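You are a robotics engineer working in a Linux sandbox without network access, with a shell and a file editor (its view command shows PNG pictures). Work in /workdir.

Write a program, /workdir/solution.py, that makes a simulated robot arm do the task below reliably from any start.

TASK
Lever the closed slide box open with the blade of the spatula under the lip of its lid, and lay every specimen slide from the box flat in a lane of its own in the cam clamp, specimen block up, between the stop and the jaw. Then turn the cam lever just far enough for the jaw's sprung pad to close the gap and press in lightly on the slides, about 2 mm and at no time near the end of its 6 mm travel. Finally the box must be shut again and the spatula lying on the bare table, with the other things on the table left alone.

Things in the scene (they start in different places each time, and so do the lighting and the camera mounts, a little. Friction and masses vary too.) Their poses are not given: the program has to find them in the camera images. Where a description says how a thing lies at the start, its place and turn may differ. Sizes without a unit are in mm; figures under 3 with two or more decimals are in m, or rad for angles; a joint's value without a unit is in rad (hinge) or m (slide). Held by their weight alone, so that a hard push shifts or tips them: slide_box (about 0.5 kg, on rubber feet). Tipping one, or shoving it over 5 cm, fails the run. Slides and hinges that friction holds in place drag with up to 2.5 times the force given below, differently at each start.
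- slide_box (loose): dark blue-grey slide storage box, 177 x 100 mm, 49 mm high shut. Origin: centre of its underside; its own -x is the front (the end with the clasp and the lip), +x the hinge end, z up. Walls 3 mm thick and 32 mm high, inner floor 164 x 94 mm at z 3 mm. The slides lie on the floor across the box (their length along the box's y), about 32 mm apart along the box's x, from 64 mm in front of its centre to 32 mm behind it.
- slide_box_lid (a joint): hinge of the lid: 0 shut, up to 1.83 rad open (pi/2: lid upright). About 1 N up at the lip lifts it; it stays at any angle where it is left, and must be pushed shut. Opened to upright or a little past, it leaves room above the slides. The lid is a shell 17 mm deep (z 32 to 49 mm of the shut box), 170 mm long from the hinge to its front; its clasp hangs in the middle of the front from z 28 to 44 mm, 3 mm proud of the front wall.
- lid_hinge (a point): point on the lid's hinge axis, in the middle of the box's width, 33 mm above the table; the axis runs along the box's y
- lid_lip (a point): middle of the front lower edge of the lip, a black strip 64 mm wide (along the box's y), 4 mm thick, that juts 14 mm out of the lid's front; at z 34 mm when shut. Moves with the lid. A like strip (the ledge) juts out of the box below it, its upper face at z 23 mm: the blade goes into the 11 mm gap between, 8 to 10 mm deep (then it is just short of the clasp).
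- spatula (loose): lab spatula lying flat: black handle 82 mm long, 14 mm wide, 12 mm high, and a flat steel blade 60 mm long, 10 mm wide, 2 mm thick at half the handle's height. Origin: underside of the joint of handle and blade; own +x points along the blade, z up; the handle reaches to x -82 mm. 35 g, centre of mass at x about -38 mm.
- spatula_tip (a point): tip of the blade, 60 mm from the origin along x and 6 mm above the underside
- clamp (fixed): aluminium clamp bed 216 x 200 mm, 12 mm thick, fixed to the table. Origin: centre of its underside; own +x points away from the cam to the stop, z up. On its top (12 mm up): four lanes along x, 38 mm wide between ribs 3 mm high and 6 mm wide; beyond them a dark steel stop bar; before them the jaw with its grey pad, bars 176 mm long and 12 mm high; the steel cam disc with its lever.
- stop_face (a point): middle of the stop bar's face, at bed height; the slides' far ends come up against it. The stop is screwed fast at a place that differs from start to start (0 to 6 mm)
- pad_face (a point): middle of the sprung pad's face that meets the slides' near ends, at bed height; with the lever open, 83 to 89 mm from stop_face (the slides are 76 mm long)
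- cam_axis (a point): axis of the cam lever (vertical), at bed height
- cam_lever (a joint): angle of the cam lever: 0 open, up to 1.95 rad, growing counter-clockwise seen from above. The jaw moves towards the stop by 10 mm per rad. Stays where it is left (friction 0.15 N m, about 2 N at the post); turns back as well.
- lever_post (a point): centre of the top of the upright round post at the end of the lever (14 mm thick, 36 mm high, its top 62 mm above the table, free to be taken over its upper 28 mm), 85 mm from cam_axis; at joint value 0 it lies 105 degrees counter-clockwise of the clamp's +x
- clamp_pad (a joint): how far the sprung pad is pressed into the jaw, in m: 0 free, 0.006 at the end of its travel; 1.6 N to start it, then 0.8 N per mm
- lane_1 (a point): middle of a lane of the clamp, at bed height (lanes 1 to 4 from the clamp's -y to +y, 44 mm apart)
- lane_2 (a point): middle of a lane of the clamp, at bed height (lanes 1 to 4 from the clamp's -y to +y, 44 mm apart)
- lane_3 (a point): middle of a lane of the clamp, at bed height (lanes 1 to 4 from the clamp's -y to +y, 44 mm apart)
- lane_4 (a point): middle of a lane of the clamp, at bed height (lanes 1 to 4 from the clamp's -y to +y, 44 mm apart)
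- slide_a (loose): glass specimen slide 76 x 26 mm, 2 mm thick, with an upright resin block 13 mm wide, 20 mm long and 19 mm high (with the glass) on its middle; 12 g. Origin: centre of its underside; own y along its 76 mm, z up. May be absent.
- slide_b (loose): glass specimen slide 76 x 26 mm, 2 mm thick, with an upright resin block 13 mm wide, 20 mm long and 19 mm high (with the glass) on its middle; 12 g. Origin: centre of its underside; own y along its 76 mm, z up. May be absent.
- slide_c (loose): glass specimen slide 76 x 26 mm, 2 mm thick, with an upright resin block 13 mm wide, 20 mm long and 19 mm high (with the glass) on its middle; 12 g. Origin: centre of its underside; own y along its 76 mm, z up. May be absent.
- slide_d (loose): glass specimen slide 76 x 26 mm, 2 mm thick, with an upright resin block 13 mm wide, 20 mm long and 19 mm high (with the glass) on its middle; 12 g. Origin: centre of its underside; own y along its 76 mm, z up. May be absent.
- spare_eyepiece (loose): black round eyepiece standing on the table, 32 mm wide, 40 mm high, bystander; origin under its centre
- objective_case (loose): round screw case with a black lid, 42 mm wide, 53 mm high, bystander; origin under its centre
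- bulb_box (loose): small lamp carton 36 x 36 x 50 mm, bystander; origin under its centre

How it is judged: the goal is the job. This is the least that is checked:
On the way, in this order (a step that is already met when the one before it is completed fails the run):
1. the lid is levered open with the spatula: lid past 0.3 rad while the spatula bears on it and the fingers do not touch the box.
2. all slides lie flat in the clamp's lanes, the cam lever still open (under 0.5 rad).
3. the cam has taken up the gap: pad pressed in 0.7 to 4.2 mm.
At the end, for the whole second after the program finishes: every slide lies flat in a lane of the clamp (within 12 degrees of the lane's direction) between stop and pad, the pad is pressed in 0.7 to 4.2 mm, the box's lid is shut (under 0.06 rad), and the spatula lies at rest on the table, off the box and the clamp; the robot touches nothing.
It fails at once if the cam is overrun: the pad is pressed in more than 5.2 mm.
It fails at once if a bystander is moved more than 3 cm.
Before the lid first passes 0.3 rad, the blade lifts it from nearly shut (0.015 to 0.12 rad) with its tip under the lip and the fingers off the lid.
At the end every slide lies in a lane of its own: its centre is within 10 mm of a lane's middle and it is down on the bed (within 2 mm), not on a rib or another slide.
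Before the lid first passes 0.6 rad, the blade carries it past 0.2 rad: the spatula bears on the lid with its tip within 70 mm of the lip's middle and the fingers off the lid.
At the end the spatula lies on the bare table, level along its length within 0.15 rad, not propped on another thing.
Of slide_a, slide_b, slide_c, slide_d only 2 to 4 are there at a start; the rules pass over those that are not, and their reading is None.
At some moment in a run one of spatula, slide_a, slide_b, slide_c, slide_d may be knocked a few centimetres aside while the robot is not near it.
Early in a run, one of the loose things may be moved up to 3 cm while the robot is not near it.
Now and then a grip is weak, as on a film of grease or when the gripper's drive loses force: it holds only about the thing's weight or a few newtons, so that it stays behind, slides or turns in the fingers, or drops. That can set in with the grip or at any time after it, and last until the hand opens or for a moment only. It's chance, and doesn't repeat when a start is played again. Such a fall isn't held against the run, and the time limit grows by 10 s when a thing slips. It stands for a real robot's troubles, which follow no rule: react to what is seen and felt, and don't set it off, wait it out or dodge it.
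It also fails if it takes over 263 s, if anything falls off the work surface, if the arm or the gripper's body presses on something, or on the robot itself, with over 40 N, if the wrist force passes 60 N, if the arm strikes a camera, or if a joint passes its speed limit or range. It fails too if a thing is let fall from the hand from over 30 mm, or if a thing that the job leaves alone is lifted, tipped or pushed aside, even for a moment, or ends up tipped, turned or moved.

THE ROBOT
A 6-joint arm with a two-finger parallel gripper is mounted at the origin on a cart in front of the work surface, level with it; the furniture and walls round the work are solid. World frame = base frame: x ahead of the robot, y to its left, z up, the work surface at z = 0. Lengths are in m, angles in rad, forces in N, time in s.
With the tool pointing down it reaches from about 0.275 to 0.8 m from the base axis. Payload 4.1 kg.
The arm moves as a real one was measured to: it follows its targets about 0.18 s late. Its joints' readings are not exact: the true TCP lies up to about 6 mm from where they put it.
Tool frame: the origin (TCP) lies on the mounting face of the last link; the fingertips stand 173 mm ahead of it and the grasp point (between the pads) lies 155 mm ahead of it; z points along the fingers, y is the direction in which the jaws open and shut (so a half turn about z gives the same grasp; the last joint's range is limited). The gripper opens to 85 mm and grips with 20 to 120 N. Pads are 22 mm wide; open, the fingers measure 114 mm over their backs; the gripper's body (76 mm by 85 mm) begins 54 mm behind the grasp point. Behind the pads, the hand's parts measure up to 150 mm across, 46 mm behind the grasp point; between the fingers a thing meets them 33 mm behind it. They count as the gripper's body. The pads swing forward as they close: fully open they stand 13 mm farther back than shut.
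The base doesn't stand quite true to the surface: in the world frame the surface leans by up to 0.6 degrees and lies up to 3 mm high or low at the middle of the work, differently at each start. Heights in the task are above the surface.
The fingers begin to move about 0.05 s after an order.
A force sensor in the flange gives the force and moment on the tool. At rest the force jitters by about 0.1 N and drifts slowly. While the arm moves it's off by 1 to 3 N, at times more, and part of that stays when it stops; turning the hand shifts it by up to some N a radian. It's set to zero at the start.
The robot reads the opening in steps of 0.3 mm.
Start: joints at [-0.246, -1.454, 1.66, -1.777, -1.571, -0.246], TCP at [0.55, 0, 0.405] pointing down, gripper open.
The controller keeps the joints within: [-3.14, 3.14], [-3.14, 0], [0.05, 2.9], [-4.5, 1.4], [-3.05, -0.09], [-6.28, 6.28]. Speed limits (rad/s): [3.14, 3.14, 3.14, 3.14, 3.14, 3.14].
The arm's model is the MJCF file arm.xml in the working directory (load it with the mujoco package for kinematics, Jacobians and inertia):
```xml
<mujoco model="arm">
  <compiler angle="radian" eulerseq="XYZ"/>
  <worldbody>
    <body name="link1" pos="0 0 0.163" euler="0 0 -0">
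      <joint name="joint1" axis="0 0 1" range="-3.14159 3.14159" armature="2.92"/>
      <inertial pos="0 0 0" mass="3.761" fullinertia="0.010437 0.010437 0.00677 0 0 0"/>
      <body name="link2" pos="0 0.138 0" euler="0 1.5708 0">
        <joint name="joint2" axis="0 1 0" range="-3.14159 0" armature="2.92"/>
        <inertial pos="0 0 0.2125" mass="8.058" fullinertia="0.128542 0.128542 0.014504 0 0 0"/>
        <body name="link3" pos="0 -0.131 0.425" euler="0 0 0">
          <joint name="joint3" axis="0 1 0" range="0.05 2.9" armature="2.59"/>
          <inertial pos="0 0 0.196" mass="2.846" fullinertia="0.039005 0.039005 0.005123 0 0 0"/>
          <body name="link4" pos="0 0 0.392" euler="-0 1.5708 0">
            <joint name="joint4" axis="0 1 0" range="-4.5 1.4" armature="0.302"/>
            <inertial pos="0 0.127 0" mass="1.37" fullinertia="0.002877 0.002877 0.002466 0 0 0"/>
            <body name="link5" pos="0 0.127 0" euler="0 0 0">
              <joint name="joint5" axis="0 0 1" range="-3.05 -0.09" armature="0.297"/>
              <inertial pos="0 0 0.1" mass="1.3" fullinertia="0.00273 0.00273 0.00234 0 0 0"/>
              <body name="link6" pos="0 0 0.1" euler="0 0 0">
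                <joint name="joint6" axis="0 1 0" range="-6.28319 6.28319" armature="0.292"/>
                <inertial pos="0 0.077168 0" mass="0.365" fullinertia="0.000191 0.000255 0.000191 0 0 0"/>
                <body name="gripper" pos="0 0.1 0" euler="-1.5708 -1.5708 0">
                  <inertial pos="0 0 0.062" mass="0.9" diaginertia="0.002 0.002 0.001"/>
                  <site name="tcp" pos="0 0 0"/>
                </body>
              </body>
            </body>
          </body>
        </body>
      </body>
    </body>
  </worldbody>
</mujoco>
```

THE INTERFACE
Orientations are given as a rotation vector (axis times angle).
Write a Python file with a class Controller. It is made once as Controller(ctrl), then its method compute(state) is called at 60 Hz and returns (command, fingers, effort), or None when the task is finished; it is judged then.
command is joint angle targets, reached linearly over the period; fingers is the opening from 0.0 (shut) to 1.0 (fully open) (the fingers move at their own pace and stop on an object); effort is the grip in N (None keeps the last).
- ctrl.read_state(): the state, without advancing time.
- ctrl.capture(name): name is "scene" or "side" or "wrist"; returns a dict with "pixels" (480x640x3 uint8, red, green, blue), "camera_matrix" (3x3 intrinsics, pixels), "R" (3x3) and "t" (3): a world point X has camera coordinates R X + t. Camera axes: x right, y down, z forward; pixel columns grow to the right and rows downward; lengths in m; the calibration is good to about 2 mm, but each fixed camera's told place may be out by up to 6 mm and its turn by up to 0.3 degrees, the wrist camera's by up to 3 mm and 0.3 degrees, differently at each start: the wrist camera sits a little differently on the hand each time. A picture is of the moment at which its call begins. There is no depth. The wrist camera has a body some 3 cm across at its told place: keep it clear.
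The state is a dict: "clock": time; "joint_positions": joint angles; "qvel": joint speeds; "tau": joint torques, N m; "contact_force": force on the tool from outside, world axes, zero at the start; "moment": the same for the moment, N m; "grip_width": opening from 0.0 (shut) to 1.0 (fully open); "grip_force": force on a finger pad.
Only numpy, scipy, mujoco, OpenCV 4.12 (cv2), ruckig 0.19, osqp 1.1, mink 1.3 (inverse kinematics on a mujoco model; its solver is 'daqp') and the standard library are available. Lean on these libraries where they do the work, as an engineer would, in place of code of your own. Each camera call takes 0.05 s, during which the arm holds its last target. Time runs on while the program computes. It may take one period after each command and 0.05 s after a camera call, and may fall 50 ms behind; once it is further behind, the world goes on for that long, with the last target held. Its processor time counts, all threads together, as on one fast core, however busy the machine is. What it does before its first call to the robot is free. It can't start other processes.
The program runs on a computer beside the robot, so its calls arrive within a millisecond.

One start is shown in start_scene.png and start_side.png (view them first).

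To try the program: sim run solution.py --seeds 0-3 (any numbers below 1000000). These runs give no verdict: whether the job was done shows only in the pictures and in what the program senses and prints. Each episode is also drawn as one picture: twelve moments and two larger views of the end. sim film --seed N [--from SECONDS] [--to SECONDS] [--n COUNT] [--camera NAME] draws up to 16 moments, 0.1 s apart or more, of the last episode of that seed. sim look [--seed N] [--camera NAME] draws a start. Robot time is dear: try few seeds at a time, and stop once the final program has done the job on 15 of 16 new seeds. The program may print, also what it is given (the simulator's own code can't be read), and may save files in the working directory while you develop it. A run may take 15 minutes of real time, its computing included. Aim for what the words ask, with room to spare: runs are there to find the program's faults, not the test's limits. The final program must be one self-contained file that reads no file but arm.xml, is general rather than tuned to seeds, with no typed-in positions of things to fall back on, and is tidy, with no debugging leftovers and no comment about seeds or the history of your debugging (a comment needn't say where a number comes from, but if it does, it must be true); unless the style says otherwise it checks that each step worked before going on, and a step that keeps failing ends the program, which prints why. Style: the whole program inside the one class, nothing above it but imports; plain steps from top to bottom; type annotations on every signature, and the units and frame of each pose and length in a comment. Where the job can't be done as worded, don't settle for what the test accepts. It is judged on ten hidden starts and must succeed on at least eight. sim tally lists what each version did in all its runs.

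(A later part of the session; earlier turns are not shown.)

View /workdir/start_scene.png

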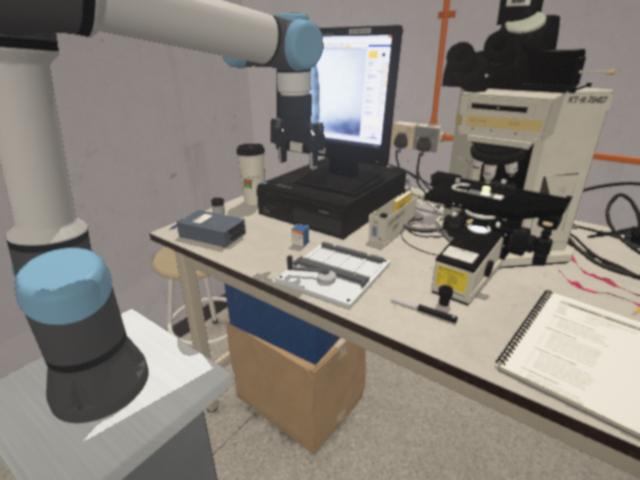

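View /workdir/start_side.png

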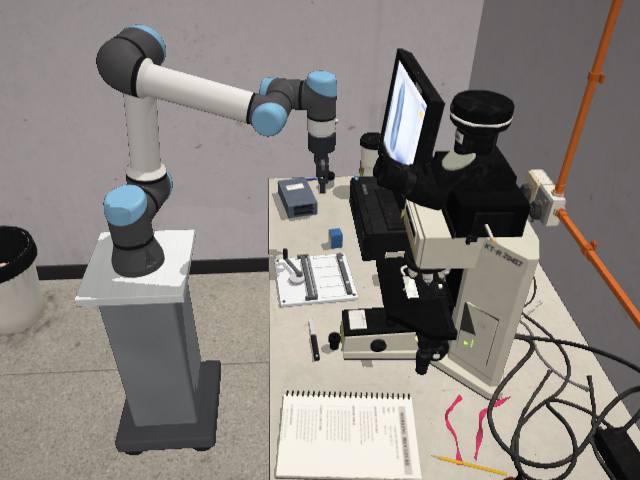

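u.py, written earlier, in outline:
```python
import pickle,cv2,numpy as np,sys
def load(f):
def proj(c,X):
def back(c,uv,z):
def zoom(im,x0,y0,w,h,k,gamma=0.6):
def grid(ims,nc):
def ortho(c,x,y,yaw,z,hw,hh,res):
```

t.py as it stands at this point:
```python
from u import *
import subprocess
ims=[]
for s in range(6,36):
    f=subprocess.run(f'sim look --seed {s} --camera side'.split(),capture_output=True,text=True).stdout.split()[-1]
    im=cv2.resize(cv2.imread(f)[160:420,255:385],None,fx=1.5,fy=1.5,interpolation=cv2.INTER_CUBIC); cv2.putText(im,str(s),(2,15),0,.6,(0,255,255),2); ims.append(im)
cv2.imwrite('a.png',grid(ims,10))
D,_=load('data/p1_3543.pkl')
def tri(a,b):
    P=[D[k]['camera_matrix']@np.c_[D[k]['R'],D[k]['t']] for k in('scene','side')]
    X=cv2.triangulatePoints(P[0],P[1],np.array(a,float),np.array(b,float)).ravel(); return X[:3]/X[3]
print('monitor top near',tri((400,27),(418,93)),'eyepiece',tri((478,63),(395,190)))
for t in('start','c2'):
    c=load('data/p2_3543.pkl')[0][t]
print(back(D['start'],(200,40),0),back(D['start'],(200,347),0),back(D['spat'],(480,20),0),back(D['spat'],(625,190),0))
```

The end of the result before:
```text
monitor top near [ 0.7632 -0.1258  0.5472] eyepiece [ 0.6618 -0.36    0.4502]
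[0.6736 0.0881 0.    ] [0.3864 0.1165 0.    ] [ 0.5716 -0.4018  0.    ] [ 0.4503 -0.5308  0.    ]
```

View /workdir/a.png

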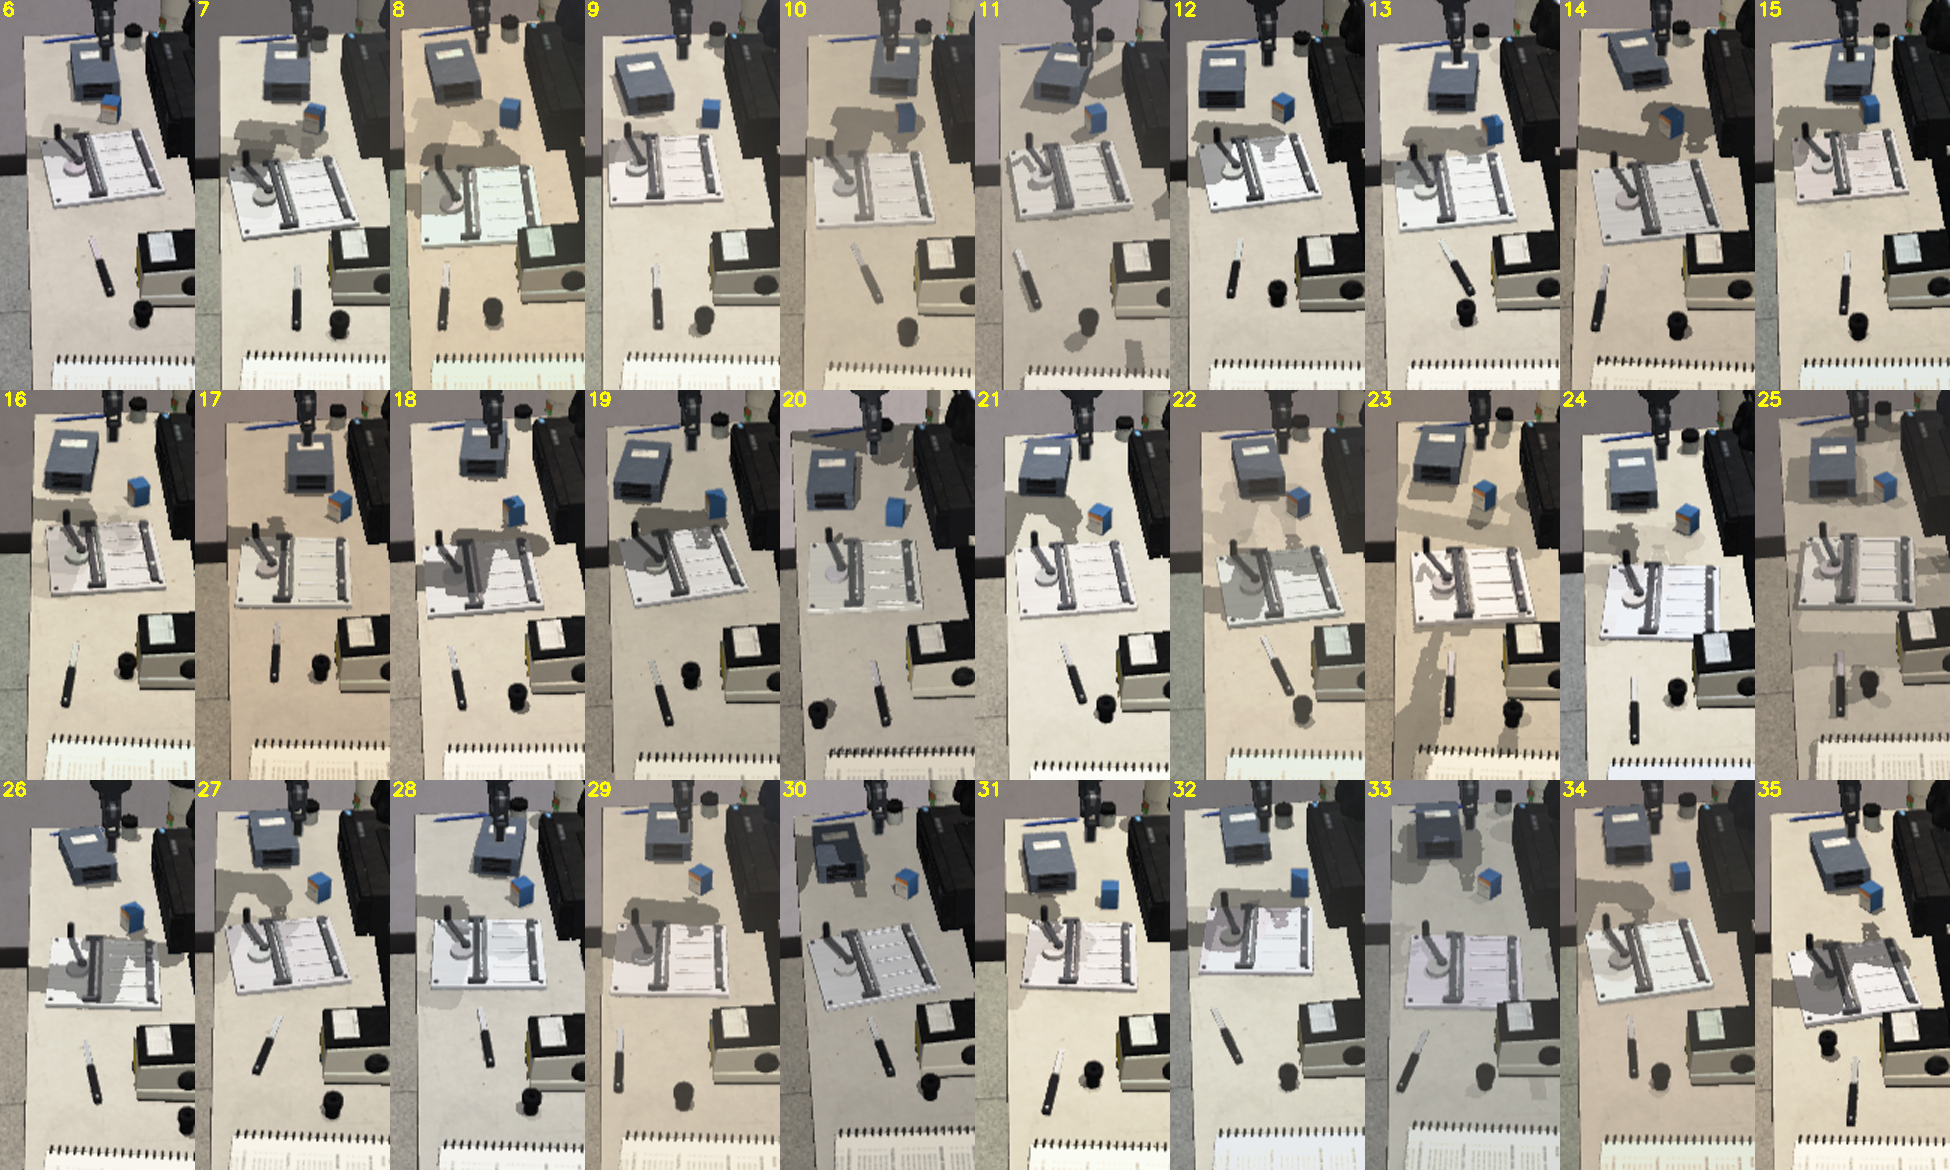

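```bash
cd /workdir; cat > t.py <<'E'
from u import *
D,_=load('data/p1_3543.pkl')
ims=[]
for k,(x0,y0) in (('scene',(380,20)),('side',(300,110))):
    c=D[k]; im=zoom(c['pixels'],x0,y0,240,290,4,.5)
    for x,col in ((.57,(0,255,0)),(.63,(0,0,255)),(.69,(255,0,0))):
        for z in (.0,.09,.18):
            P=(proj(c,np.array([[x,y,z] for y in(-.1,-.2,-.3,-.4)]))-[x0,y0])*4
            cv2.polylines(im,[P.astype(np.int32)],0,col,1)
            for p in P: cv2.circle(im,tuple(p.astype(int)),3,col,-1)
    ims.append(im)
cv2.imwrite('a.png',grid(ims,2))
E
python3 t.py
```

View /workdir/a.png

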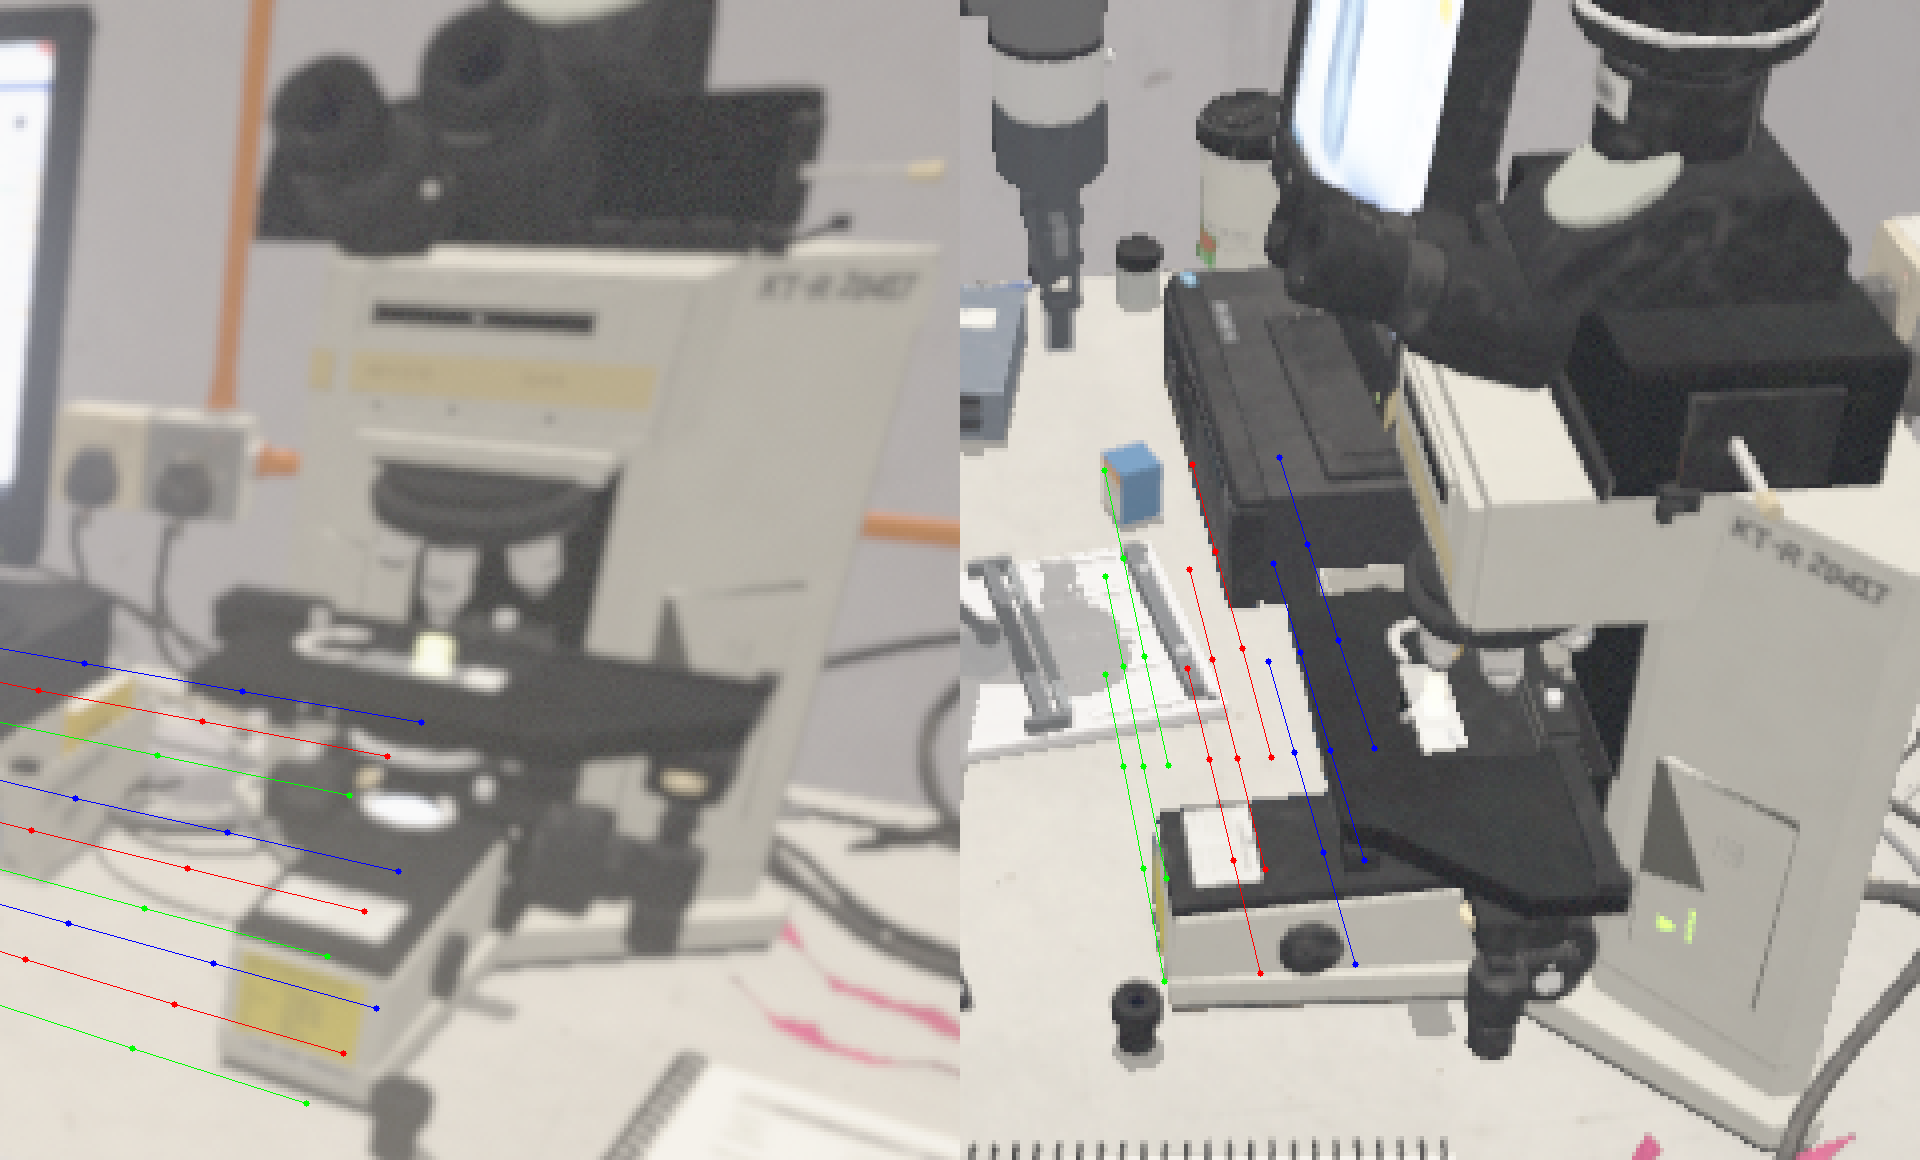

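```bash
cd /workdir; cat > solution.py <<'E'
import itertools
from collections.abc import Callable, Generator
from typing import Any, NamedTuple

import cv2
import mink
import mujoco
import numpy as np
import ruckig
from scipy.spatial.transform import Rotation


class Controller:
    """Opens the slide box with the spatula, clamps its slides and shuts it again."""

    Steps = Generator[None, None, Any]
    Body = tuple[np.ndarray, int]
    Shape = Callable[[np.ndarray], list[Body]]

    class Setback(Exception):
        """A step did not work."""

    class View(NamedTuple):
        pixels: np.ndarray
        red: np.ndarray
        clear: np.ndarray
        matrix: np.ndarray

    RATE = 60.0
    FINGERTIP = 173.0
    FULL_OPENING = 85.0
    WORK_AREA = np.array([[380.0, -520.0], [670.0, 500.0]])
    SURVEY = ((470.0, -330.0, 215.0), (530.0, -50.0, 230.0), (520.0, 290.0, 245.0))
    CARRY = 72.0
    HINGE = np.array([85.0, 0.0, 33.0])
    LID_OPEN = 1.72

    def __init__(self, ctrl: Any) -> None:
        cv2.setNumThreads(1)
        self.ctrl = ctrl
        model = mujoco.MjModel.from_xml_path("arm.xml")
        self.target = mink.Configuration(model)
        self.actual = mink.Configuration(model)
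        self.task = mink.FrameTask("tcp", "site", position_cost=1.0, orientation_cost=1.0)
        self.state: dict[str, Any] = {}
        self.pose = np.zeros(5)
        self.opening = self.FULL_OPENING
        self.effort = 20.0
        self.held_width = 0.0
        self.camera_shift = np.zeros(3)
        self.camera_place = np.zeros(3)
        self.steps = self.run()

    def compute(self, state: dict[str, Any]) -> tuple[np.ndarray, float, float] | None:
        self.state = state
        try:
            next(self.steps)
        except StopIteration:
            return None
        except RuntimeError as reason:
            print(f"Gave up: {reason}")
            return None
        return self.target.q, self.opening / self.FULL_OPENING, self.effort

    def run(self) -> Steps:
        self.target.update(np.array(self.state["joint_positions"]))
        self.pose = self.hand_pose()
        yield from self.attempt(self.survey, 2)
        yield from self.attempt(self.open_box, 4)

    def attempt(self, step: Callable[[], Steps], tries: int) -> Steps:
        for _ in range(tries):
            try:
                return (yield from step())
            except self.Setback as reason:
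                print(f"{self.state['clock']:.0f} s, {step.__name__}: {reason}")
                self.held_width = 0.0
        raise RuntimeError(f"{step.__name__} failed {tries} times")

    # ------------------------------------------------------------------ steps

    def survey(self) -> Steps:
        views = []
        for place in self.SURVEY:
            yield from self.travel(np.r_[place, 0.0, 0.0])
            yield from self.wait(0.3)
            if not views:
                self.calibrate_camera()
            views.append(self.snap())
        self.clamp = self.find(views, self.clamp_shape, [82.0, 0.1, 0.0], 24.0, "the clamp", [3.0, 0.0, 0.0])
        self.box = self.find(views, self.box_shape, [0.0], 49.0, "the box", [0.0])
        self.survey_views = views
        yield from self.measure_clamp()

    def measure_clamp(self) -> Steps:
        view = yield from self.look(self.at(self.clamp, [0, 0, 12]), self.clamp[3] - np.pi / 2, 300.0)
        trials = [np.r_[self.clamp[:7], lever, 0.0] for lever in np.arange(0.0, 1.96, 0.04)]
        guess = max(trials, key=lambda x: self.support([view], self.clamp_shape, x, 4.0))
        self.clamp, match = self.fit([view], self.clamp_shape, guess, [5, 5, 3, 0.05, 0.01, 0.01, 3, 0.05, 0.0])
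        print("clamp", self.clamp, match)
        if match < 0.5:
            raise self.Setback("the clamp does not look as expected")

    def measure_box(self) -> Steps:
        view = yield from self.look(self.at(self.box, [10, 0, 0]), self.box[3] - np.pi / 2, 400.0)
        trials = [np.r_[self.box[:6], lid] for lid in np.arange(0.0, 1.84, 0.02)]
        guess = max(trials, key=lambda x: self.support([view], self.box_shape, x, 4.0))
        self.box, match = self.fit([view], self.box_shape, guess, [5, 5, 1, 0.05, 0.005, 0.005, 0.05])
        print("box", self.box, match)
        if match < 0.5:
            raise self.Setback("the box does not look as expected")

    def open_box(self) -> Steps:
        view = yield from self.look(self.at(self.box, [-25, 0, 40]), self.box[3] - np.pi / 2, 230.0)
        self.box, match = self.fit([view], self.box_shape, self.box, [5, 5, 3, 0.05, 0.01, 0.01, 0.0])
        print("box", self.box, match)
        known = self.placed(self.clamp_shape, self.clamp) + self.placed(self.box_shape, self.box)
        self.spatula = self.find(self.survey_views, self.spatula_shape, [], 10.0, "the spatula", [], known)
        bulb = self.find(self.survey_views, self.carton_shape, [], 50.0, "the carton", [], known)
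        self.obstacles = self.placed(self.clamp_shape, self.clamp) + self.placed(self.carton_shape, bulb)
        self.home = self.spatula.copy()
        yield from self.pick_spatula()
        yield from self.lever_lid()
        yield from self.put_spatula_down()
        yield from self.measure_box()

    def pick_spatula(self) -> Steps:
        yield from self.set_fingers(self.FULL_OPENING)
        yaw = self.spatula[3]
        first = yield from self.look(self.at(self.spatula, [-10, 0, 6]), yaw, 260.0)
        second = yield from self.look(self.at(self.spatula, [-50, 0, 6]), yaw, 215.0)
        self.spatula, match = self.fit([first, second], self.spatula_shape, self.spatula, [10, 10, 3, 0.1, 0.01, 0.0])
        print("spatula", self.spatula, match)
        grasp = np.array([-42.0, 0.0, 2.0])
        goal = np.r_[self.at(self.spatula, grasp), self.spatula[3], 0.0]
        yield from self.grasp(goal, 14.0, 26.0, 80.0)
        self.in_hand = np.r_[-grasp, 0.0, 0.0, 0.0]
        yield from self.move(self.raised(self.CARRY), 150.0)
        yield from self.wait(0.3)
        self.snap()

    def lever_lid(self) -> Steps:
        turn, side = self.plan_approach()
        print("approach", turn, side)
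        start = self.box[6]
        outside = self.lever_pose(start, 192.0, -4.5, turn, side)
        yield from self.travel(outside + [0, 0, 12, 0, 0], self.CARRY + 5)
        yield from self.move(outside, 60.0, 8.0)
        yield from self.wait(0.3)
        self.snap()
        yield from self.move(self.lever_pose(start, 175.0, -4.5, turn, side), 25.0, 6.0)
        yield from self.wait(0.3)
        self.snap()
        angles = np.linspace(start, self.LID_OPEN, 60)
        radii = np.interp(angles - start, [0.0, 0.2, 0.6], [175.0, 175.5, 178.0])
        arc = [self.lever_pose(a, r, 0.0, turn, side) for a, r in zip(angles, radii)]
        yield from self.move(arc[:8], 40.0, 10.0)
        yield from self.wait(0.3)
        self.snap()
        yield from self.move(arc[8:], 90.0, 10.0)
        yield from self.wait(0.3)
        self.snap()
        yield from self.move(self.pose + np.r_[self.at(self.box, [-50, 0, 0]) - self.box[:3], 0, 0], 200.0)

    def lever_pose(self, lid: float, radius: float, lift: float, turn: float, side: float) -> np.ndarray:
        corner = self.HINGE + self.rotation([0, lid, 0]) @ [-radius, side, lift]
        tip = self.at(self.box, corner - [5.0 * abs(np.sin(turn)), 0, 0])
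        yaw = self.box[3] + turn
        return np.r_[tip - self.rotation([yaw, 0, 0]) @ self.at(self.in_hand, [60, 0, 6]), yaw, 0.0]

    def plan_approach(self) -> tuple[float, float]:
        reach = self.in_hand[0]
        discs = [(x, 0, 7) for x in np.arange(reach - 78, reach + 60, 10)] + [(0, -12, 15), (0, 12, 15)]
        options = []
        for turn, side in itertools.product(np.radians(np.arange(-65, 66, 5)), (-20, -10, 0, 10, 20)):
            room = min(self.clearance(self.lever_pose(self.box[6], r, -4.5, turn, side), discs) for r in (175, 192))
            options.append((min(room, 18.0) - 8.0 * abs(turn) - 0.1 * abs(side), room, turn, side))
        _, room, turn, side = max(options)
        print("room", room)
        if room < 3.0:
            raise self.Setback("there is no room to bring the blade under the lip")
        return turn, side

    def clearance(self, pose: np.ndarray, discs: list[tuple[float, float, float]]) -> float:
        discs = np.array(discs, float)
        centres = pose[:2] + discs[:, :2] @ self.rotation([pose[3], 0, 0])[:2, :2].T
        room = self.WORK_AREA[1, 0] - 20.0 - centres[:, 0]
        for points, _ in self.obstacles:
            if points[:, 2].max() > pose[2] - 6.0:
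                hull = cv2.convexHull(points[:, :2].astype(np.float32))
                room = np.minimum(room, [-cv2.pointPolygonTest(hull, tuple(c), True) for c in centres])
        return float((room - discs[:, 2]).min())

    def put_spatula_down(self) -> Steps:
        goal = np.r_[self.at(self.spatula, -self.in_hand[:3]), self.spatula[3], 0.0]
        yield from self.travel(goal + [0, 0, 60, 0, 0], 150.0)
        yield from self.wait(0.3)
        self.snap()
        yield from self.set_down(goal, 26.0)

    # ------------------------------------------------------------------ motion

    def hand_pose(self) -> np.ndarray:
        self.actual.update(np.array(self.state["joint_positions"]))
        frame = self.actual.get_transform_frame_to_world("tcp", "site")
        axes = frame.rotation().as_matrix()
        yaw = self.nearest(np.arctan2(axes[0, 1], -axes[1, 1]), self.pose[3])
        return np.r_[frame.translation() * 1e3 + self.FINGERTIP * axes[:, 2], yaw, np.arcsin(axes[2, 0])]

    def aim(self, pose: np.ndarray) -> None:
        self.pose = np.array(pose, float)
        axes = self.rotation([pose[3], -pose[4], np.pi])
        tcp = (self.pose[:3] - self.FINGERTIP * axes[:, 2]) / 1e3
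        self.task.set_target(mink.SE3.from_rotation_and_translation(mink.SO3.from_matrix(axes), tcp))
        for _ in range(2):
            self.target.integrate_inplace(mink.solve_ik(self.target, [self.task], 1.0, "daqp"), 1.0)

    def follow(self, path: Any, speed: float, force: float) -> Steps:
        knots = np.vstack([self.pose, path])
        along = np.r_[0.0, np.cumsum(np.linalg.norm(np.diff(knots, axis=0) * [1, 1, 1, 180, 250], axis=1) + 1e-6)]
        if along[-1] < 0.01:
            return True
        limits, profile = ruckig.InputParameter(1), ruckig.Trajectory(1)
        limits.target_position = [along[-1]]
        limits.max_velocity, limits.max_acceleration, limits.max_jerk = [speed], [1000.0], [8000.0]
        ruckig.Ruckig(1).calculate(limits, profile)
        resting = np.array(self.state["contact_force"])
        for tick in range(1, int(profile.duration * self.RATE) + 8):
            distance = profile.at_time(min(tick / self.RATE, profile.duration))[0][0]
            self.aim([np.interp(distance, along, column) for column in knots.T])
            yield
            if np.linalg.norm(self.state["contact_force"] - resting) > force:
                self.aim(self.hand_pose())
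                return False
            if self.width() < self.held_width - 4.0:
                yield from self.wait(0.2)
                raise self.Setback("it slipped out of the fingers")
        return True

    def move(self, path: Any, speed: float = 320.0, force: float = 15.0) -> Steps:
        if not (yield from self.follow(path, speed, force)):
            raise self.Setback("the hand met something")

    def travel(self, goal: np.ndarray, height: float = CARRY) -> Steps:
        goal = np.r_[goal[:3], self.nearest(goal[3], 0.0), goal[4]]
        yield from self.move(self.raised(height))
        yield from self.move(np.r_[goal[:2], max(goal[2], height), goal[3:]])
        yield from self.move(goal, 200.0)

    def raised(self, height: float) -> np.ndarray:
        return np.r_[self.pose[:2], max(self.pose[2], height), self.pose[3:]]

    def wait(self, seconds: float) -> Steps:
        for _ in range(round(seconds * self.RATE)):
            yield

    def width(self) -> float:
        return self.state["grip_width"] * self.FULL_OPENING

    def set_fingers(self, opening: float) -> Steps:
        self.opening = opening
        before = np.inf
        while abs(self.width() - opening) > 1.0 and abs(self.width() - before) > 0.4:
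            before = self.width()
            yield from self.wait(0.2)

    def grasp(self, goal: np.ndarray, size: float, opening: float, effort: float) -> Steps:
        self.opening, self.effort = opening, 20.0
        yield from self.travel(goal + [0, 0, 35, 0, 0])
        yield from self.set_fingers(opening)
        yield from self.move(self.pose - [0, 0, 35, 0, 0], 60.0, 6.0)
        yield from self.wait(0.2)
        yield from self.set_fingers(0.0)
        self.effort = effort
        yield from self.wait(0.2)
        print("grasp width", self.width(), self.state["grip_force"], self.state["contact_force"])
        if abs(self.width() - size) > 3.0:
            raise self.Setback(f"the fingers closed to {self.width():.0f} mm, not {size:.0f} mm")
        self.held_width = size

    def set_down(self, goal: np.ndarray, opening: float) -> Steps:
        yield from self.follow(np.r_[goal[:2], goal[2] + 3.0, self.pose[3:]], 80.0, 6.0)
        yield from self.wait(0.2)
        touched = not (yield from self.follow(self.pose - [0, 0, 5, 0, 0], 5.0, 2.5))
        print("set down", touched, self.pose[2] - goal[2])
        self.held_width, self.effort = 0.0, 20.0
        yield from self.set_fingers(opening)
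        yield from self.move(self.raised(self.CARRY), 150.0)

    # ------------------------------------------------------------------ geometry

    @staticmethod
    def nearest(angle: float, reference: float, period: float = 2 * np.pi) -> float:
        return reference + (angle - reference + period / 2) % period - period / 2

    @staticmethod
    def rotation(angles: Any) -> np.ndarray:
        return Rotation.from_euler("ZYX", angles).as_matrix()

    def at(self, thing: np.ndarray, points: Any) -> np.ndarray:
        return np.asarray(points, float) @ self.rotation(thing[3:6]).T + thing[:3]

    def placed(self, shape: Shape, thing: np.ndarray) -> list[Body]:
        axes = self.rotation(thing[3:6])
        return [(points @ axes.T + thing[:3], tone) for points, tone in shape(thing[6:])]

    @staticmethod
    def block(x: tuple[float, float], y: tuple[float, float], z: tuple[float, float], bevel: float = 0.0) -> np.ndarray:
        corners = np.array(list(itertools.product(x, y, z)), float)
        inward = np.sign(corners.mean(axis=0) - corners) * bevel
        return np.vstack([corners + inward * (1 - axis) for axis in np.eye(3)]) if bevel else corners

    @staticmethod
    def post(x: float, y: float, radius: float, z: tuple[float, ...]) -> np.ndarray:
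        ring = x + 1j * y + radius * np.exp(2j * np.pi * np.arange(12) / 12)
        return np.vstack([np.c_[ring.real, ring.imag, np.full(12, level)] for level in z])

    def clamp_shape(self, joints: np.ndarray) -> list[Body]:
        stop, lever, pad = joints
        jaw = -18.0 + 10.0 * lever
        bodies = [(self.block((stop, stop + 14.2), (-88, 88), (12, 23.5), 0.9), 1),
                  (self.block((jaw - 12, jaw), (-88, 88), (12, 23.5), 0.9), 1),
                  (self.block((jaw + 6 - pad, jaw + 14 - pad), (-86, 86), (12, 23.5), 0.9), 1)]
        for side in (-1, 1):
            bodies += [(self.block((-39, -5), (89 * side, 96 * side), (12, 24.6), 0.9), 1),
                       (self.post(stop + 7.1, 50 * side, 4.9, (26,)), -1),
                       (self.post(-98, 90 * side, 4.4, (12, 14)), 1),
                       (self.post(98, 90 * side, 4.4, (12, 14)), 1)]
        axes = self.rotation([np.radians(105) + lever, 0, 0])
        arm = [self.post(85, 0, 7, (27, 62)), self.block((0, 85), (-6, 6), (27, 30)), self.post(0, 0, 9, (24, 33))]
        return bodies + [(points @ axes.T + [-43, 0, 0], 1) for points in arm]

    def box_shape(self, joints: np.ndarray) -> list[Body]:
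        label = self.block((-15.2, 15.2), (-30.3, 30.3), (49, 49)) @ self.rotation([0.052, 0, 0]).T + [30.3, 0, 0]
        lid = [(self.block((-85, 85), (-50, 50), (32, 49), 0.6), 1), (self.block((-99, -85), (-32, 32), (34, 38)), 1)]
        if joints[0] < 0.9:
            lid.append((label, -1))
        axes = self.rotation([0, joints[0], 0])
        base = [(self.block((-85, 85), (-50, 50), (1, 32), 0.6), 1), (self.block((-99, -85), (-32, 32), (19, 23)), 1)]
        return base + [((points - self.HINGE) @ axes.T + self.HINGE, tone) for points, tone in lid]

    def spatula_shape(self, joints: np.ndarray) -> list[Body]:
        return [(self.block((-82, 0), (-7, 7), (0, 12), 1.5), 1), (self.post(-75, 0, 2.7, (12,)), -1)]

    def carton_shape(self, joints: np.ndarray) -> list[Body]:
        return [(self.block((-18, 18), (-18, 18), (0, 50)), 1)]

    def pads_shape(self, joints: np.ndarray) -> list[Body]:
        return [(self.block((-11.5, 10.7), (43 * side, 44.4 * side), (122.7, 160.7)), 1) for side in (-1, 1)]

    # ------------------------------------------------------------------ vision

    def snap(self) -> View:
        shot = self.ctrl.capture("wrist")
        axes = self.rotation([self.pose[3], -self.pose[4], np.pi])
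        offset = shot["t"] * 1e3 - shot["R"] @ axes @ self.camera_shift
        clear = np.ones((480, 640), np.uint8)
        clear[318:] = 0
        if self.width() > 80.0:
            clear[318:405, 182:388] = 1
        red = cv2.GaussianBlur(shot["pixels"][..., 0].astype(np.float32), (0, 0), 0.7)
        return self.View(shot["pixels"], red, clear, shot["camera_matrix"] @ np.c_[shot["R"], offset])

    def calibrate_camera(self) -> None:
        self.camera_shift = np.zeros(3)
        view = self.snap()
        view.clear[:405] = 1
        hand = self.hand_pose()
        tool = np.r_[hand[:3] + [0, 0, self.FINGERTIP], hand[3], 0.0, np.pi]
        seen, match = self.fit([view], self.pads_shape, tool, [2, 2, 2, 0, 0, 0])
        if match < 0.5:
            raise self.Setback("the finger pads are not where the camera should see them")
        axes = self.rotation(tool[3:])
        self.camera_shift = (tool[:3] - seen[:3]) @ axes
        self.camera_place = self.rotation([-hand[3], 0, 0]) @ (self.eye(view) - hand[:3])
        print("camera", self.camera_shift, self.camera_place, match)

    def look(self, point: np.ndarray, yaw: float, height: float) -> Steps:
        self.opening = self.FULL_OPENING
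        offset = np.array([0.19 * height, 0.0, height]) - self.camera_place
        yield from self.travel(np.r_[point + self.rotation([yaw, 0, 0]) @ offset, yaw, 0.0])
        yield from self.wait(0.25)
        return self.snap()

    @staticmethod
    def eye(view: View) -> np.ndarray:
        return -np.linalg.solve(view.matrix[:, :3], view.matrix[:, 3])

    @staticmethod
    def project(view: View, points: np.ndarray) -> np.ndarray:
        rays = points @ view.matrix[:, :3].T + view.matrix[:, 3]
        return rays[:, :2] / np.maximum(rays[:, 2:], 20.0)

    def outline(self, view: View, bodies: list[Body]) -> tuple[np.ndarray, np.ndarray, np.ndarray, np.ndarray]:
        corners = self.project(view, np.vstack([points for points, _ in bodies]))
        ends, shares, tones, owners, hulls, first = [], [], [], [], [], 0
        for index, (points, tone) in enumerate(bodies):
            hull = first + cv2.convexHull(corners[first:first + len(points)].astype(np.float32), returnPoints=False)[:, 0]
            first += len(points)
            hulls.append(corners[hull])
            for a, b in zip(hull, np.roll(hull, -1)):
                count = min(int(np.hypot(*(corners[a] - corners[b])) / 4.0 + 0.7), 150) * abs(tone)
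                ends += [(a, b)] * count
                shares += [(i + 0.5) / count for i in range(count)]
                tones += [tone] * count
                owners += [index] * count
        ends, shares, tones, owners = np.array(ends, int).reshape(-1, 2), np.array(shares), np.array(tones), np.array(owners)
        along = corners[ends[:, 1]] - corners[ends[:, 0]]
        spots = corners[ends[:, 0]] + shares[:, None] * along
        normals = along[:, ::-1] * [1, -1] / np.linalg.norm(along, axis=1, keepdims=True)
        u, v = np.clip(spots, 0, [639, 479]).astype(int).T
        seen = (view.clear[v, u] > 0) & (u > 3) & (u < 636) & (v > 3)
        for index, hull in enumerate(hulls):
            if bodies[index][1] >= 0:
                out = (np.roll(hull, -1, axis=0) - hull)[:, ::-1] * [1, -1]
                out /= np.linalg.norm(out, axis=1, keepdims=True) + 1e-9
                inside = ((spots + 1.5 * normals) @ out.T - (out * hull).sum(axis=1)).max(axis=1) < 0.5
                seen &= ~inside | (owners == index) | (tones < 0)
        return ends[seen], shares[seen], spots[seen], (normals * tones[:, None])[seen]

    @staticmethod
    def edge_offsets(view: View, spots: np.ndarray, normals: np.ndarray, reach: float) -> np.ndarray:
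        if not len(spots):
            return np.zeros(0)
        steps = np.arange(-reach - 1.0, reach + 1.01, 0.5)
        grid = (spots[:, None] + steps[:, None] * normals[:, None]).astype(np.float32)
        level = cv2.remap(view.red, grid[..., 0], grid[..., 1], cv2.INTER_CUBIC, borderMode=cv2.BORDER_REPLICATE)
        rise = level[:, 2:] - level[:, :-2]
        contrast = (rise / (level[:, 2:] + level[:, :-2] + 20.0))[:, 1:-1]
        peak = (rise[:, 1:-1] >= rise[:, 2:]) & (rise[:, 1:-1] > rise[:, :-2])
        score = peak * contrast * np.exp(-0.5 * (steps[2:-2] / reach) ** 2)
        rows, best = np.arange(len(spots)), score.argmax(axis=1)
        a, b, c = (rise[rows, best + i] for i in range(3))
        offsets = steps[best + 2] + 0.25 * (a - c) / np.minimum(a - 2 * b + c, -1e-6)
        return np.where(score[rows, best] > 0.025, offsets, np.inf)

    def support(self, views: list[View], shape: Shape, thing: np.ndarray, reach: float = 1.5) -> float:
        bodies = self.placed(shape, thing)
        offsets = np.concatenate([self.edge_offsets(v, *self.outline(v, bodies)[2:], reach) for v in views])
        return float(np.exp(-0.5 * (offsets / reach) ** 2).sum() / (len(offsets) + 5))

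    def fit(self, views: list[View], shape: Shape, guess: np.ndarray, spread: Any) -> tuple[np.ndarray, float]:
        nudges = np.diag(np.array(spread, float))[np.flatnonzero(spread)]
        change = np.zeros(len(nudges))
        for reach in (12.0, 8.0, 5.0, 3.0, 2.0, 2.0):
            thing = guess + change @ nudges
            bodies = self.placed(shape, thing)
            points = np.vstack([p for p, _ in bodies])
            moved = [self.placed(shape, thing + 0.01 * nudge)[:len(bodies)] for nudge in nudges]
            hessian, gradient = np.eye(len(nudges)), -change
            for view in views:
                ends, shares, spots, normals = self.outline(view, bodies)
                offsets = self.edge_offsets(view, spots, normals, reach)
                flow = np.stack([self.project(view, np.vstack([p for p, _ in m])) for m in moved], axis=2)
                flow = (flow - self.project(view, points)[..., None]) / 0.01
                flow = flow[ends[:, 0]] + shares[:, None, None] * (flow[ends[:, 1]] - flow[ends[:, 0]])
                found = np.isfinite(offsets)
                jacobian, offsets = np.einsum("ni,nik->nk", normals, flow)[found], offsets[found]
                weights = 1.0 / (1.0 + (4.0 * offsets / reach) ** 2) / (reach / 2.0) ** 2
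                hessian = hessian + jacobian.T @ (jacobian * weights[:, None])
                gradient = gradient + jacobian.T @ (weights * offsets)
            change = change + np.linalg.solve(hessian, gradient)
        thing = guess + change @ nudges
        return thing, self.support(views, shape, thing)

    def find(self, views: list[View], shape: Shape, joints: list[float], level: float, name: str,
             joint_spread: list[float], known: list[Body] = ()) -> np.ndarray:
        cell = 2.0
        low, high = self.WORK_AREA
        size = tuple(((high - low) / cell).astype(int))
        plane = np.array([[cell, 0, low[0]], [0, cell, low[1]], [0, 0, level], [0, 0, 1]])
        maps = []
        for view in views:
            usable = view.clear.copy()
            for points, _ in known:
                hull = cv2.convexHull(self.project(view, points).astype(np.int32))
                cv2.fillConvexPoly(usable, hull, 0)
            usable = cv2.erode(usable, np.ones((7, 7)), borderValue=0)
            flags = cv2.WARP_INVERSE_MAP | cv2.INTER_LINEAR
            top, usable = (cv2.warpPerspective(a, view.matrix @ plane, size, flags=flags) for a in (view.red, usable))
            slope = np.array(np.gradient(np.log(top + 10.0)))
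            slope *= usable / (np.hypot(*slope) + 0.25)
            maps.append(cv2.GaussianBlur(np.gradient(slope[0], axis=0) + np.gradient(slope[1], axis=1), (0, 0), 1.2))
        bodies = sorted(shape(np.array(joints)), key=lambda body: -body[1])
        half = int(max(np.hypot(*p[:, :2].T).max() for p, _ in bodies) / cell) + 2
        peaks = []
        for yaw in np.arange(-np.pi, np.pi, np.pi / 36):
            stamp = np.zeros((2 * half + 1, 2 * half + 1), np.float32)
            for points, tone in bodies:
                flat = (points @ self.rotation([yaw, 0, 0]).T)[:, :2] / cell + half
                cv2.fillConvexPoly(stamp, cv2.convexHull((flat * 16).astype(np.int32)), float(tone > 0), shift=4)
            for index, ridge in enumerate(maps):
                _, score, _, (i, j) = cv2.minMaxLoc(cv2.filter2D(ridge, -1, stamp, borderType=cv2.BORDER_CONSTANT))
                peaks.append((score, index, low[0] + cell * i, low[1] + cell * j, yaw))
        results = []
        for score, index, x, y, yaw in sorted(peaks, reverse=True)[:5]:
            guess = np.r_[x, y, 0.0, yaw, 0.0, 0.0, joints]
            results.append(self.fit([views[index]], shape, guess, [5, 5, 3, 0.1, 0, 0] + joint_spread))
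            print(name, round(score), index, guess[:4], results[-1])
        thing, match = max(results, key=lambda result: result[1])
        if match < 0.4:
            raise self.Setback(f"{name} is not in sight")
        return thing
E
cat > devtail.py <<'E'


import pickle, os, traceback, time
np.set_printoptions(precision=3, suppress=True, linewidth=170)
Base = Controller
class Controller(Base):
    def __init__(self, ctrl):
        super().__init__(ctrl); self.shots = []; self.log = []; self.key = None; self.fits = []
    def snap(self):
        v = super().snap()
        import inspect
        names = [f.function for f in inspect.stack(0)[1:4] if f.function != 'look']
        self.shots.append(dict(t=self.state['clock'], who=names[0], pixels=v.pixels, matrix=v.matrix, clear=v.clear, pose=self.pose.copy(), id=id(v.pixels), bodies=[]))
        return v
    def fit(self, views, shape, guess, spread, *a, **k):
        r = super().fit(views, shape, guess, spread, *a, **k)
        for v in views:
            for s in self.shots:
                if s['id'] == id(v.pixels): s['bodies'].append((shape.__name__, r[0], r[1], self.placed(shape, r[0])))
        return r
    def save(self):
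        os.makedirs('runs', exist_ok=True)
        pickle.dump((self.shots, np.array(self.log)), open(f'runs/{self.key}.pkl', 'wb')); print('saved', self.key)
    def compute(self, state):
        if self.key is None: self.key = int(1e5 * abs(self.ctrl.capture('scene')['t'][0]))
        self.log.append(np.r_[state['clock'], self.pose, state['contact_force'], state['grip_width'] * 85, state['grip_force'], state['joint_positions']])
        try: r = super().compute(state)
        except Exception: print(traceback.format_exc()); r = None
        if r is None or (state['clock'] > 255 and len(self.log) % 300 == 0): self.save()
        return r
E
cat > devextra.py <<'E'
    def run(self):
        yield from super().run()
        for x,h in ((-10,230),(-60,200)):
            yield from self.look(self.at(self.box,[x,0,20]),self.box[3]+np.pi,h)
E
cat > show.py <<'E'
from u import *
shots,log=pickle.load(open(f'runs/{sys.argv[1]}.pkl','rb'))
sel=[int(a) for a in sys.argv[2].split(',')] if len(sys.argv)>2 and sys.argv[2]!='all' else range(len(shots))
k=float(sys.argv[3]) if len(sys.argv)>3 else .75
ims=[]
for i in sel:
    s=shots[i]; im=cv2.resize((255*(s['pixels'][:420,:,::-1]/255.)**.8).astype(np.uint8),None,fx=k,fy=k,interpolation=cv2.INTER_AREA if k<1 else cv2.INTER_CUBIC)
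    if len(sys.argv)<5:
      for name,x,m,B in s['bodies']:
        for v,_ in B:
            r=v@s['matrix'][:,:3].T+s['matrix'][:,3]; u=r[:,:2]/np.maximum(r[:,2:],20)
            cv2.polylines(im,[(cv2.convexHull(((u+.5)*k-.5).astype(np.float32))*16).astype(np.int32)],1,(0,255,0) if m>.55 else (0,0,255),1,cv2.LINE_AA,4)
    cv2.putText(im,f"{i} {s['t']:.0f}s {s['who']}",(3,14),0,.5,(255,0,255),1); ims.append(im)
cv2.imwrite('a.png',grid(ims,int(3.01/k)))
E
cat solution.py devtail.py devextra.py > dev.py; sim run dev.py --seeds 1
```

```text
seed 1: ran (21.72 s, 8.34 s of it while the program computed)
  peaks (forces smoothed over 0.04 s; joint_speed as a share of its limit): {'wrist_N': 1.12, 'joint_speed': 0.23}
  printed:
    camera [0.792 1.575 1.321] [ 83.59  -16.257 143.074] 0.8357528708272142
    the clamp 131 1 [ 540.    -100.       0.      -0.087] (array([ 538.351, -100.513,    1.476,   -0.07 ,    0.   ,    0.   ,   83.051,    0.1  ,    0.   ]), 0.816942708494976)
    the clamp 72 1 [ 540. -102.    0.   -0.] (array([ 538.354, -100.538,    1.506,   -0.069,    0.   ,    0.   ,   83.039,    0.1  ,    0.   ]), 0.814239250541297)
    the clamp 66 1 [ 604.    -108.       0.       3.054] (array([ 603.806, -108.347,    0.067,    3.061,    0.   ,    0.   ,   82.453,    0.1  ,    0.   ]), 0.21730075961090103)
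    the clamp 60 0 [ 538.    -104.       0.      -0.087] (array([ 537.154, -102.925,    4.646,   -0.07 ,    0.   ,    0.   ,   82.489,    0.1  ,    0.   ]), 0.9127867051400367)
    the clamp 53 2 [450.    486.      0.      1.571] (array([450.382, 489.344,   1.135,   1.566,   0.   ,   0.   ,  82.   ,   0.1  ,   0.   ]), 0.19860935723591638)
    the box 91 2 [566.    306.      0.      1.745] (array([566.85 , 305.158,   0.44 ,   1.716,   0.   ,   0.   ,   0.   ]), 0.9671723218616228)
    the box 77 2 [566.    306.      0.      1.658] (array([566.851, 305.16 ,   0.44 ,   1.716,   0.   ,   0.   ,   0.   ]), 0.9671782340661874)
    the box 56 2 [570.    306.      0.      1.833] (array([566.852, 305.158,   0.44 ,   1.716,   0.   ,   0.   ,   0.   ]), 0.9670764543042312)
    the box 54 2 [568.    294.      0.     -1.396] (array([568.548, 293.985,   2.058,  -1.425,   0.   ,   0.   ,   0.   ]), 0.5518550073091881)
    the box 47 2 [562.    306.      0.      1.571] (array([566.851, 305.156,   0.457,   1.716,   0.   ,   0.   ,   0.   ]), 0.9673411816539638)
    clamp [ 538.026 -100.919    1.508   -0.071   -0.001   -0.001   83.817    0.195    0.   ] 0.9014364565410945
    box [567.219 304.926   0.349   1.715  -0.01   -0.001   0.   ] 0.9408727625372935
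    the spatula 35 2 [542. 468.   0.  -0.] (array([541.258, 468.875,   0.024,  -0.008,   0.   ,   0.   ]), 0.3721624888692287)
    the spatula 35 2 [458.    468.      0.     -3.142] (array([459.227, 469.058,   0.805,  -3.148,   0.   ,   0.   ]), 0.37343711315280037)
    the spatula 32 2 [540.    466.      0.     -0.087] (array([541.055, 467.511,   0.707,  -0.078,   0.   ,   0.   ]), 0.3226962921135219)
    the spatula 31 0 [ 508.   -368.      0.      1.92] (array([ 509.13 , -367.678,   -1.993,    1.887,    0.   ,    0.   ]), 0.9197029785876772)
    the spatula 31 2 [542.    472.      0.      0.087] (array([541.122, 469.381,  -0.606,  -0.005,   0.   ,   0.   ]), 0.3724494678278494)
    the carton 21 1 [594.     98.      0.      3.054] (array([592.903, 100.241,   0.37 ,   3.055,   0.   ,   0.   ]), 0.3095245392567558)
    the carton 21 1 [594.     98.      0.      1.484] (array([592.903, 100.241,   0.37 ,   1.484,   0.   ,   0.   ]), 0.3095245392567558)
    the carton 21 1 [594.     98.      0.     -0.087] (array([592.903, 100.241,   0.37 ,  -0.087,   0.   ,   0.   ]), 0.3095245392567558)
    the carton 21 1 [594.     98.      0.     -1.658] (array([592.903, 100.241,   0.37 ,  -1.657,   0.   ,   0.   ]), 0.3095245392567558)
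    the carton 21 1 [594.     98.      0.      1.571] (array([593.898,  99.043,   0.829,   1.554,   0.   ,   0.   ]), 0.23501858242344512)
    13 s, open_box: the carton is not in sight
    box [567.334 304.837   0.4     1.715  -0.01   -0.002   0.   ] 0.9385537281263159
    the spatula 35 2 [542. 468.   0.  -0.] (array([541.258, 468.875,   0.024,  -0.008,   0.   ,   0.   ]), 0.3721624888692287)
    the spatula 35 2 [458.    468.      0.     -3.142] (array([459.227, 469.058,   0.805,  -3.148,   0.   ,   0.   ]), 0.37343711315280037)
    the spatula 32 2 [540.    466.      0.     -0.087] (array([541.055, 467.511,   0.707,  -0.078,   0.   ,   0.   ]), 0.3226962921135219)
    the spatula 31 0 [ 508.   -368.      0.      1.92] (array([ 509.13 , -367.678,   -1.993,    1.887,    0.   ,    0.   ]), 0.9197029785876772)
    the spatula 31 2 [542.    472.      0.      0.087] (array([541.122, 469.381,  -0.606,  -0.005,   0.   ,   0.   ]), 0.3724494678278494)
    the carton 21 1 [594.     98.      0.      3.054] (array([592.903, 100.241,   0.37 ,   3.055,   0.   ,   0.   ]), 0.3095245392567558)
    the carton 21 1 [594.     98.      0.      1.484] (array([592.903, 100.241,   0.37 ,   1.484,   0.   ,   0.   ]), 0.3095245392567558)
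    the carton 21 1 [594.     98.      0.     -0.087] (array([592.903, 100.241,   0.37 ,  -0.087,   0.   ,   0.   ]), 0.3095245392567558)
    the carton 21 1 [594.     98.      0.     -1.658] (array([592.903, 100.241,   0.37 ,  -1.657,   0.   ,   0.   ]), 0.3095245392567558)
    the carton 21 1 [594.     98.      0.      1.571] (array([593.898,  99.043,   0.829,   1.554,   0.   ,   0.   ]), 0.23501858242344512)
    15 s, open_box: the carton is not in sight
    box [567.343 304.854   0.381   1.715  -0.01   -0.003   0.   ] 0.9443903096042588
    the spatula 35 2 [542. 468.   0.  -0.] (array([541.258, 468.875,   0.024,  -0.008,   0.   ,   0.   ]), 0.3721624888692287)
    the spatula 35 2 [458.    468.      0.     -3.142] (array([459.227, 469.058,   0.805,  -3.148,   0.   ,   0.   ]), 0.37343711315280037)
    the spatula 32 2 [540.    466.      0.     -0.087] (array([541.055, 467.511,   0.707,  -0.078,   0.   ,   0.   ]), 0.3226962921135219)
    the spatula 31 0 [ 508.   -368.      0.      1.92] (array([ 509.13 , -367.678,   -1.993,    1.887,    0.   ,    0.   ]), 0.9197029785876772)
    the spatula 31 2 [542.    472.      0.      0.087] (array([541.122, 469.381,  -0.606,  -0.005,   0.   ,   0.   ]), 0.3724494678278494)
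    the carton 21 1 [594.     98.      0.      3.054] (array([592.903, 100.241,   0.37 ,   3.055,   0.   ,   0.   ]), 0.3095245392567558)
    the carton 21 1 [594.     98.      0.      1.484] (array([592.903, 100.241,   0.37 ,   1.484,   0.   ,   0.   ]), 0.3095245392567558)
    the carton 21 1 [594.     98.      0.     -0.087] (array([592.903, 100.241,   0.37 ,  -0.087,   0.   ,   0.   ]), 0.3095245392567558)
    the carton 21 1 [594.     98.      0.     -1.658] (array([592.903, 100.241,   0.37 ,  -1.657,   0.   ,   0.   ]), 0.3095245392567558)
    the carton 21 1 [594.     98.      0.      1.571] (array([593.898,  99.043,   0.829,   1.554,   0.   ,   0.   ]), 0.23501858242344512)
    17 s, open_box: the carton is not in sight
    box [567.343 304.842   0.395   1.715  -0.01   -0.002   0.   ] 0.9405841325696858
    the spatula 35 2 [542. 468.   0.  -0.] (array([541.258, 468.875,   0.024,  -0.008,   0.   ,   0.   ]), 0.3721624888692287)
    the spatula 35 2 [458.    468.      0.     -3.142] (array([459.227, 469.058,   0.805,  -3.148,   0.   ,   0.   ]), 0.37343711315280037)
    the spatula 32 2 [540.    466.      0.     -0.087] (array([541.055, 467.511,   0.707,  -0.078,   0.   ,   0.   ]), 0.3226962921135219)
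    the spatula 31 0 [ 508.   -368.      0.      1.92] (array([ 509.13 , -367.678,   -1.993,    1.887,    0.   ,    0.   ]), 0.9197029785876772)
    the spatula 31 2 [542.    472.      0.      0.087] (array([541.122, 469.381,  -0.606,  -0.005,   0.   ,   0.   ]), 0.3724494678278494)
    the carton 21 1 [594.     98.      0.      3.054] (array([592.903, 100.241,   0.37 ,   3.055,   0.   ,   0.   ]), 0.3095245392567558)
    the carton 21 1 [594.     98.      0.      1.484] (array([592.903, 100.241,   0.37 ,   1.484,   0.   ,   0.   ]), 0.3095245392567558)
    the carton 21 1 [594.     98.      0.     -0.087] (array([592.903, 100.241,   0.37 ,  -0.087,   0.   ,   0.   ]), 0.3095245392567558)
    the carton 21 1 [594.     98.      0.     -1.658] (array([592.903, 100.241,   0.37 ,  -1.657,   0.   ,   0.   ]), 0.3095245392567558)
    the carton 21 1 [594.     98.      0.      1.571] (array([593.898,  99.043,   0.829,   1.554,   0.   ,   0.   ]), 0.23501858242344512)
    19 s, open_box: the carton is not in sight
    Gave up: open_box failed 4 times
    saved 35893
seed 1 drawn, picture: /workdir/pics/film_8_1.png
1 run
```

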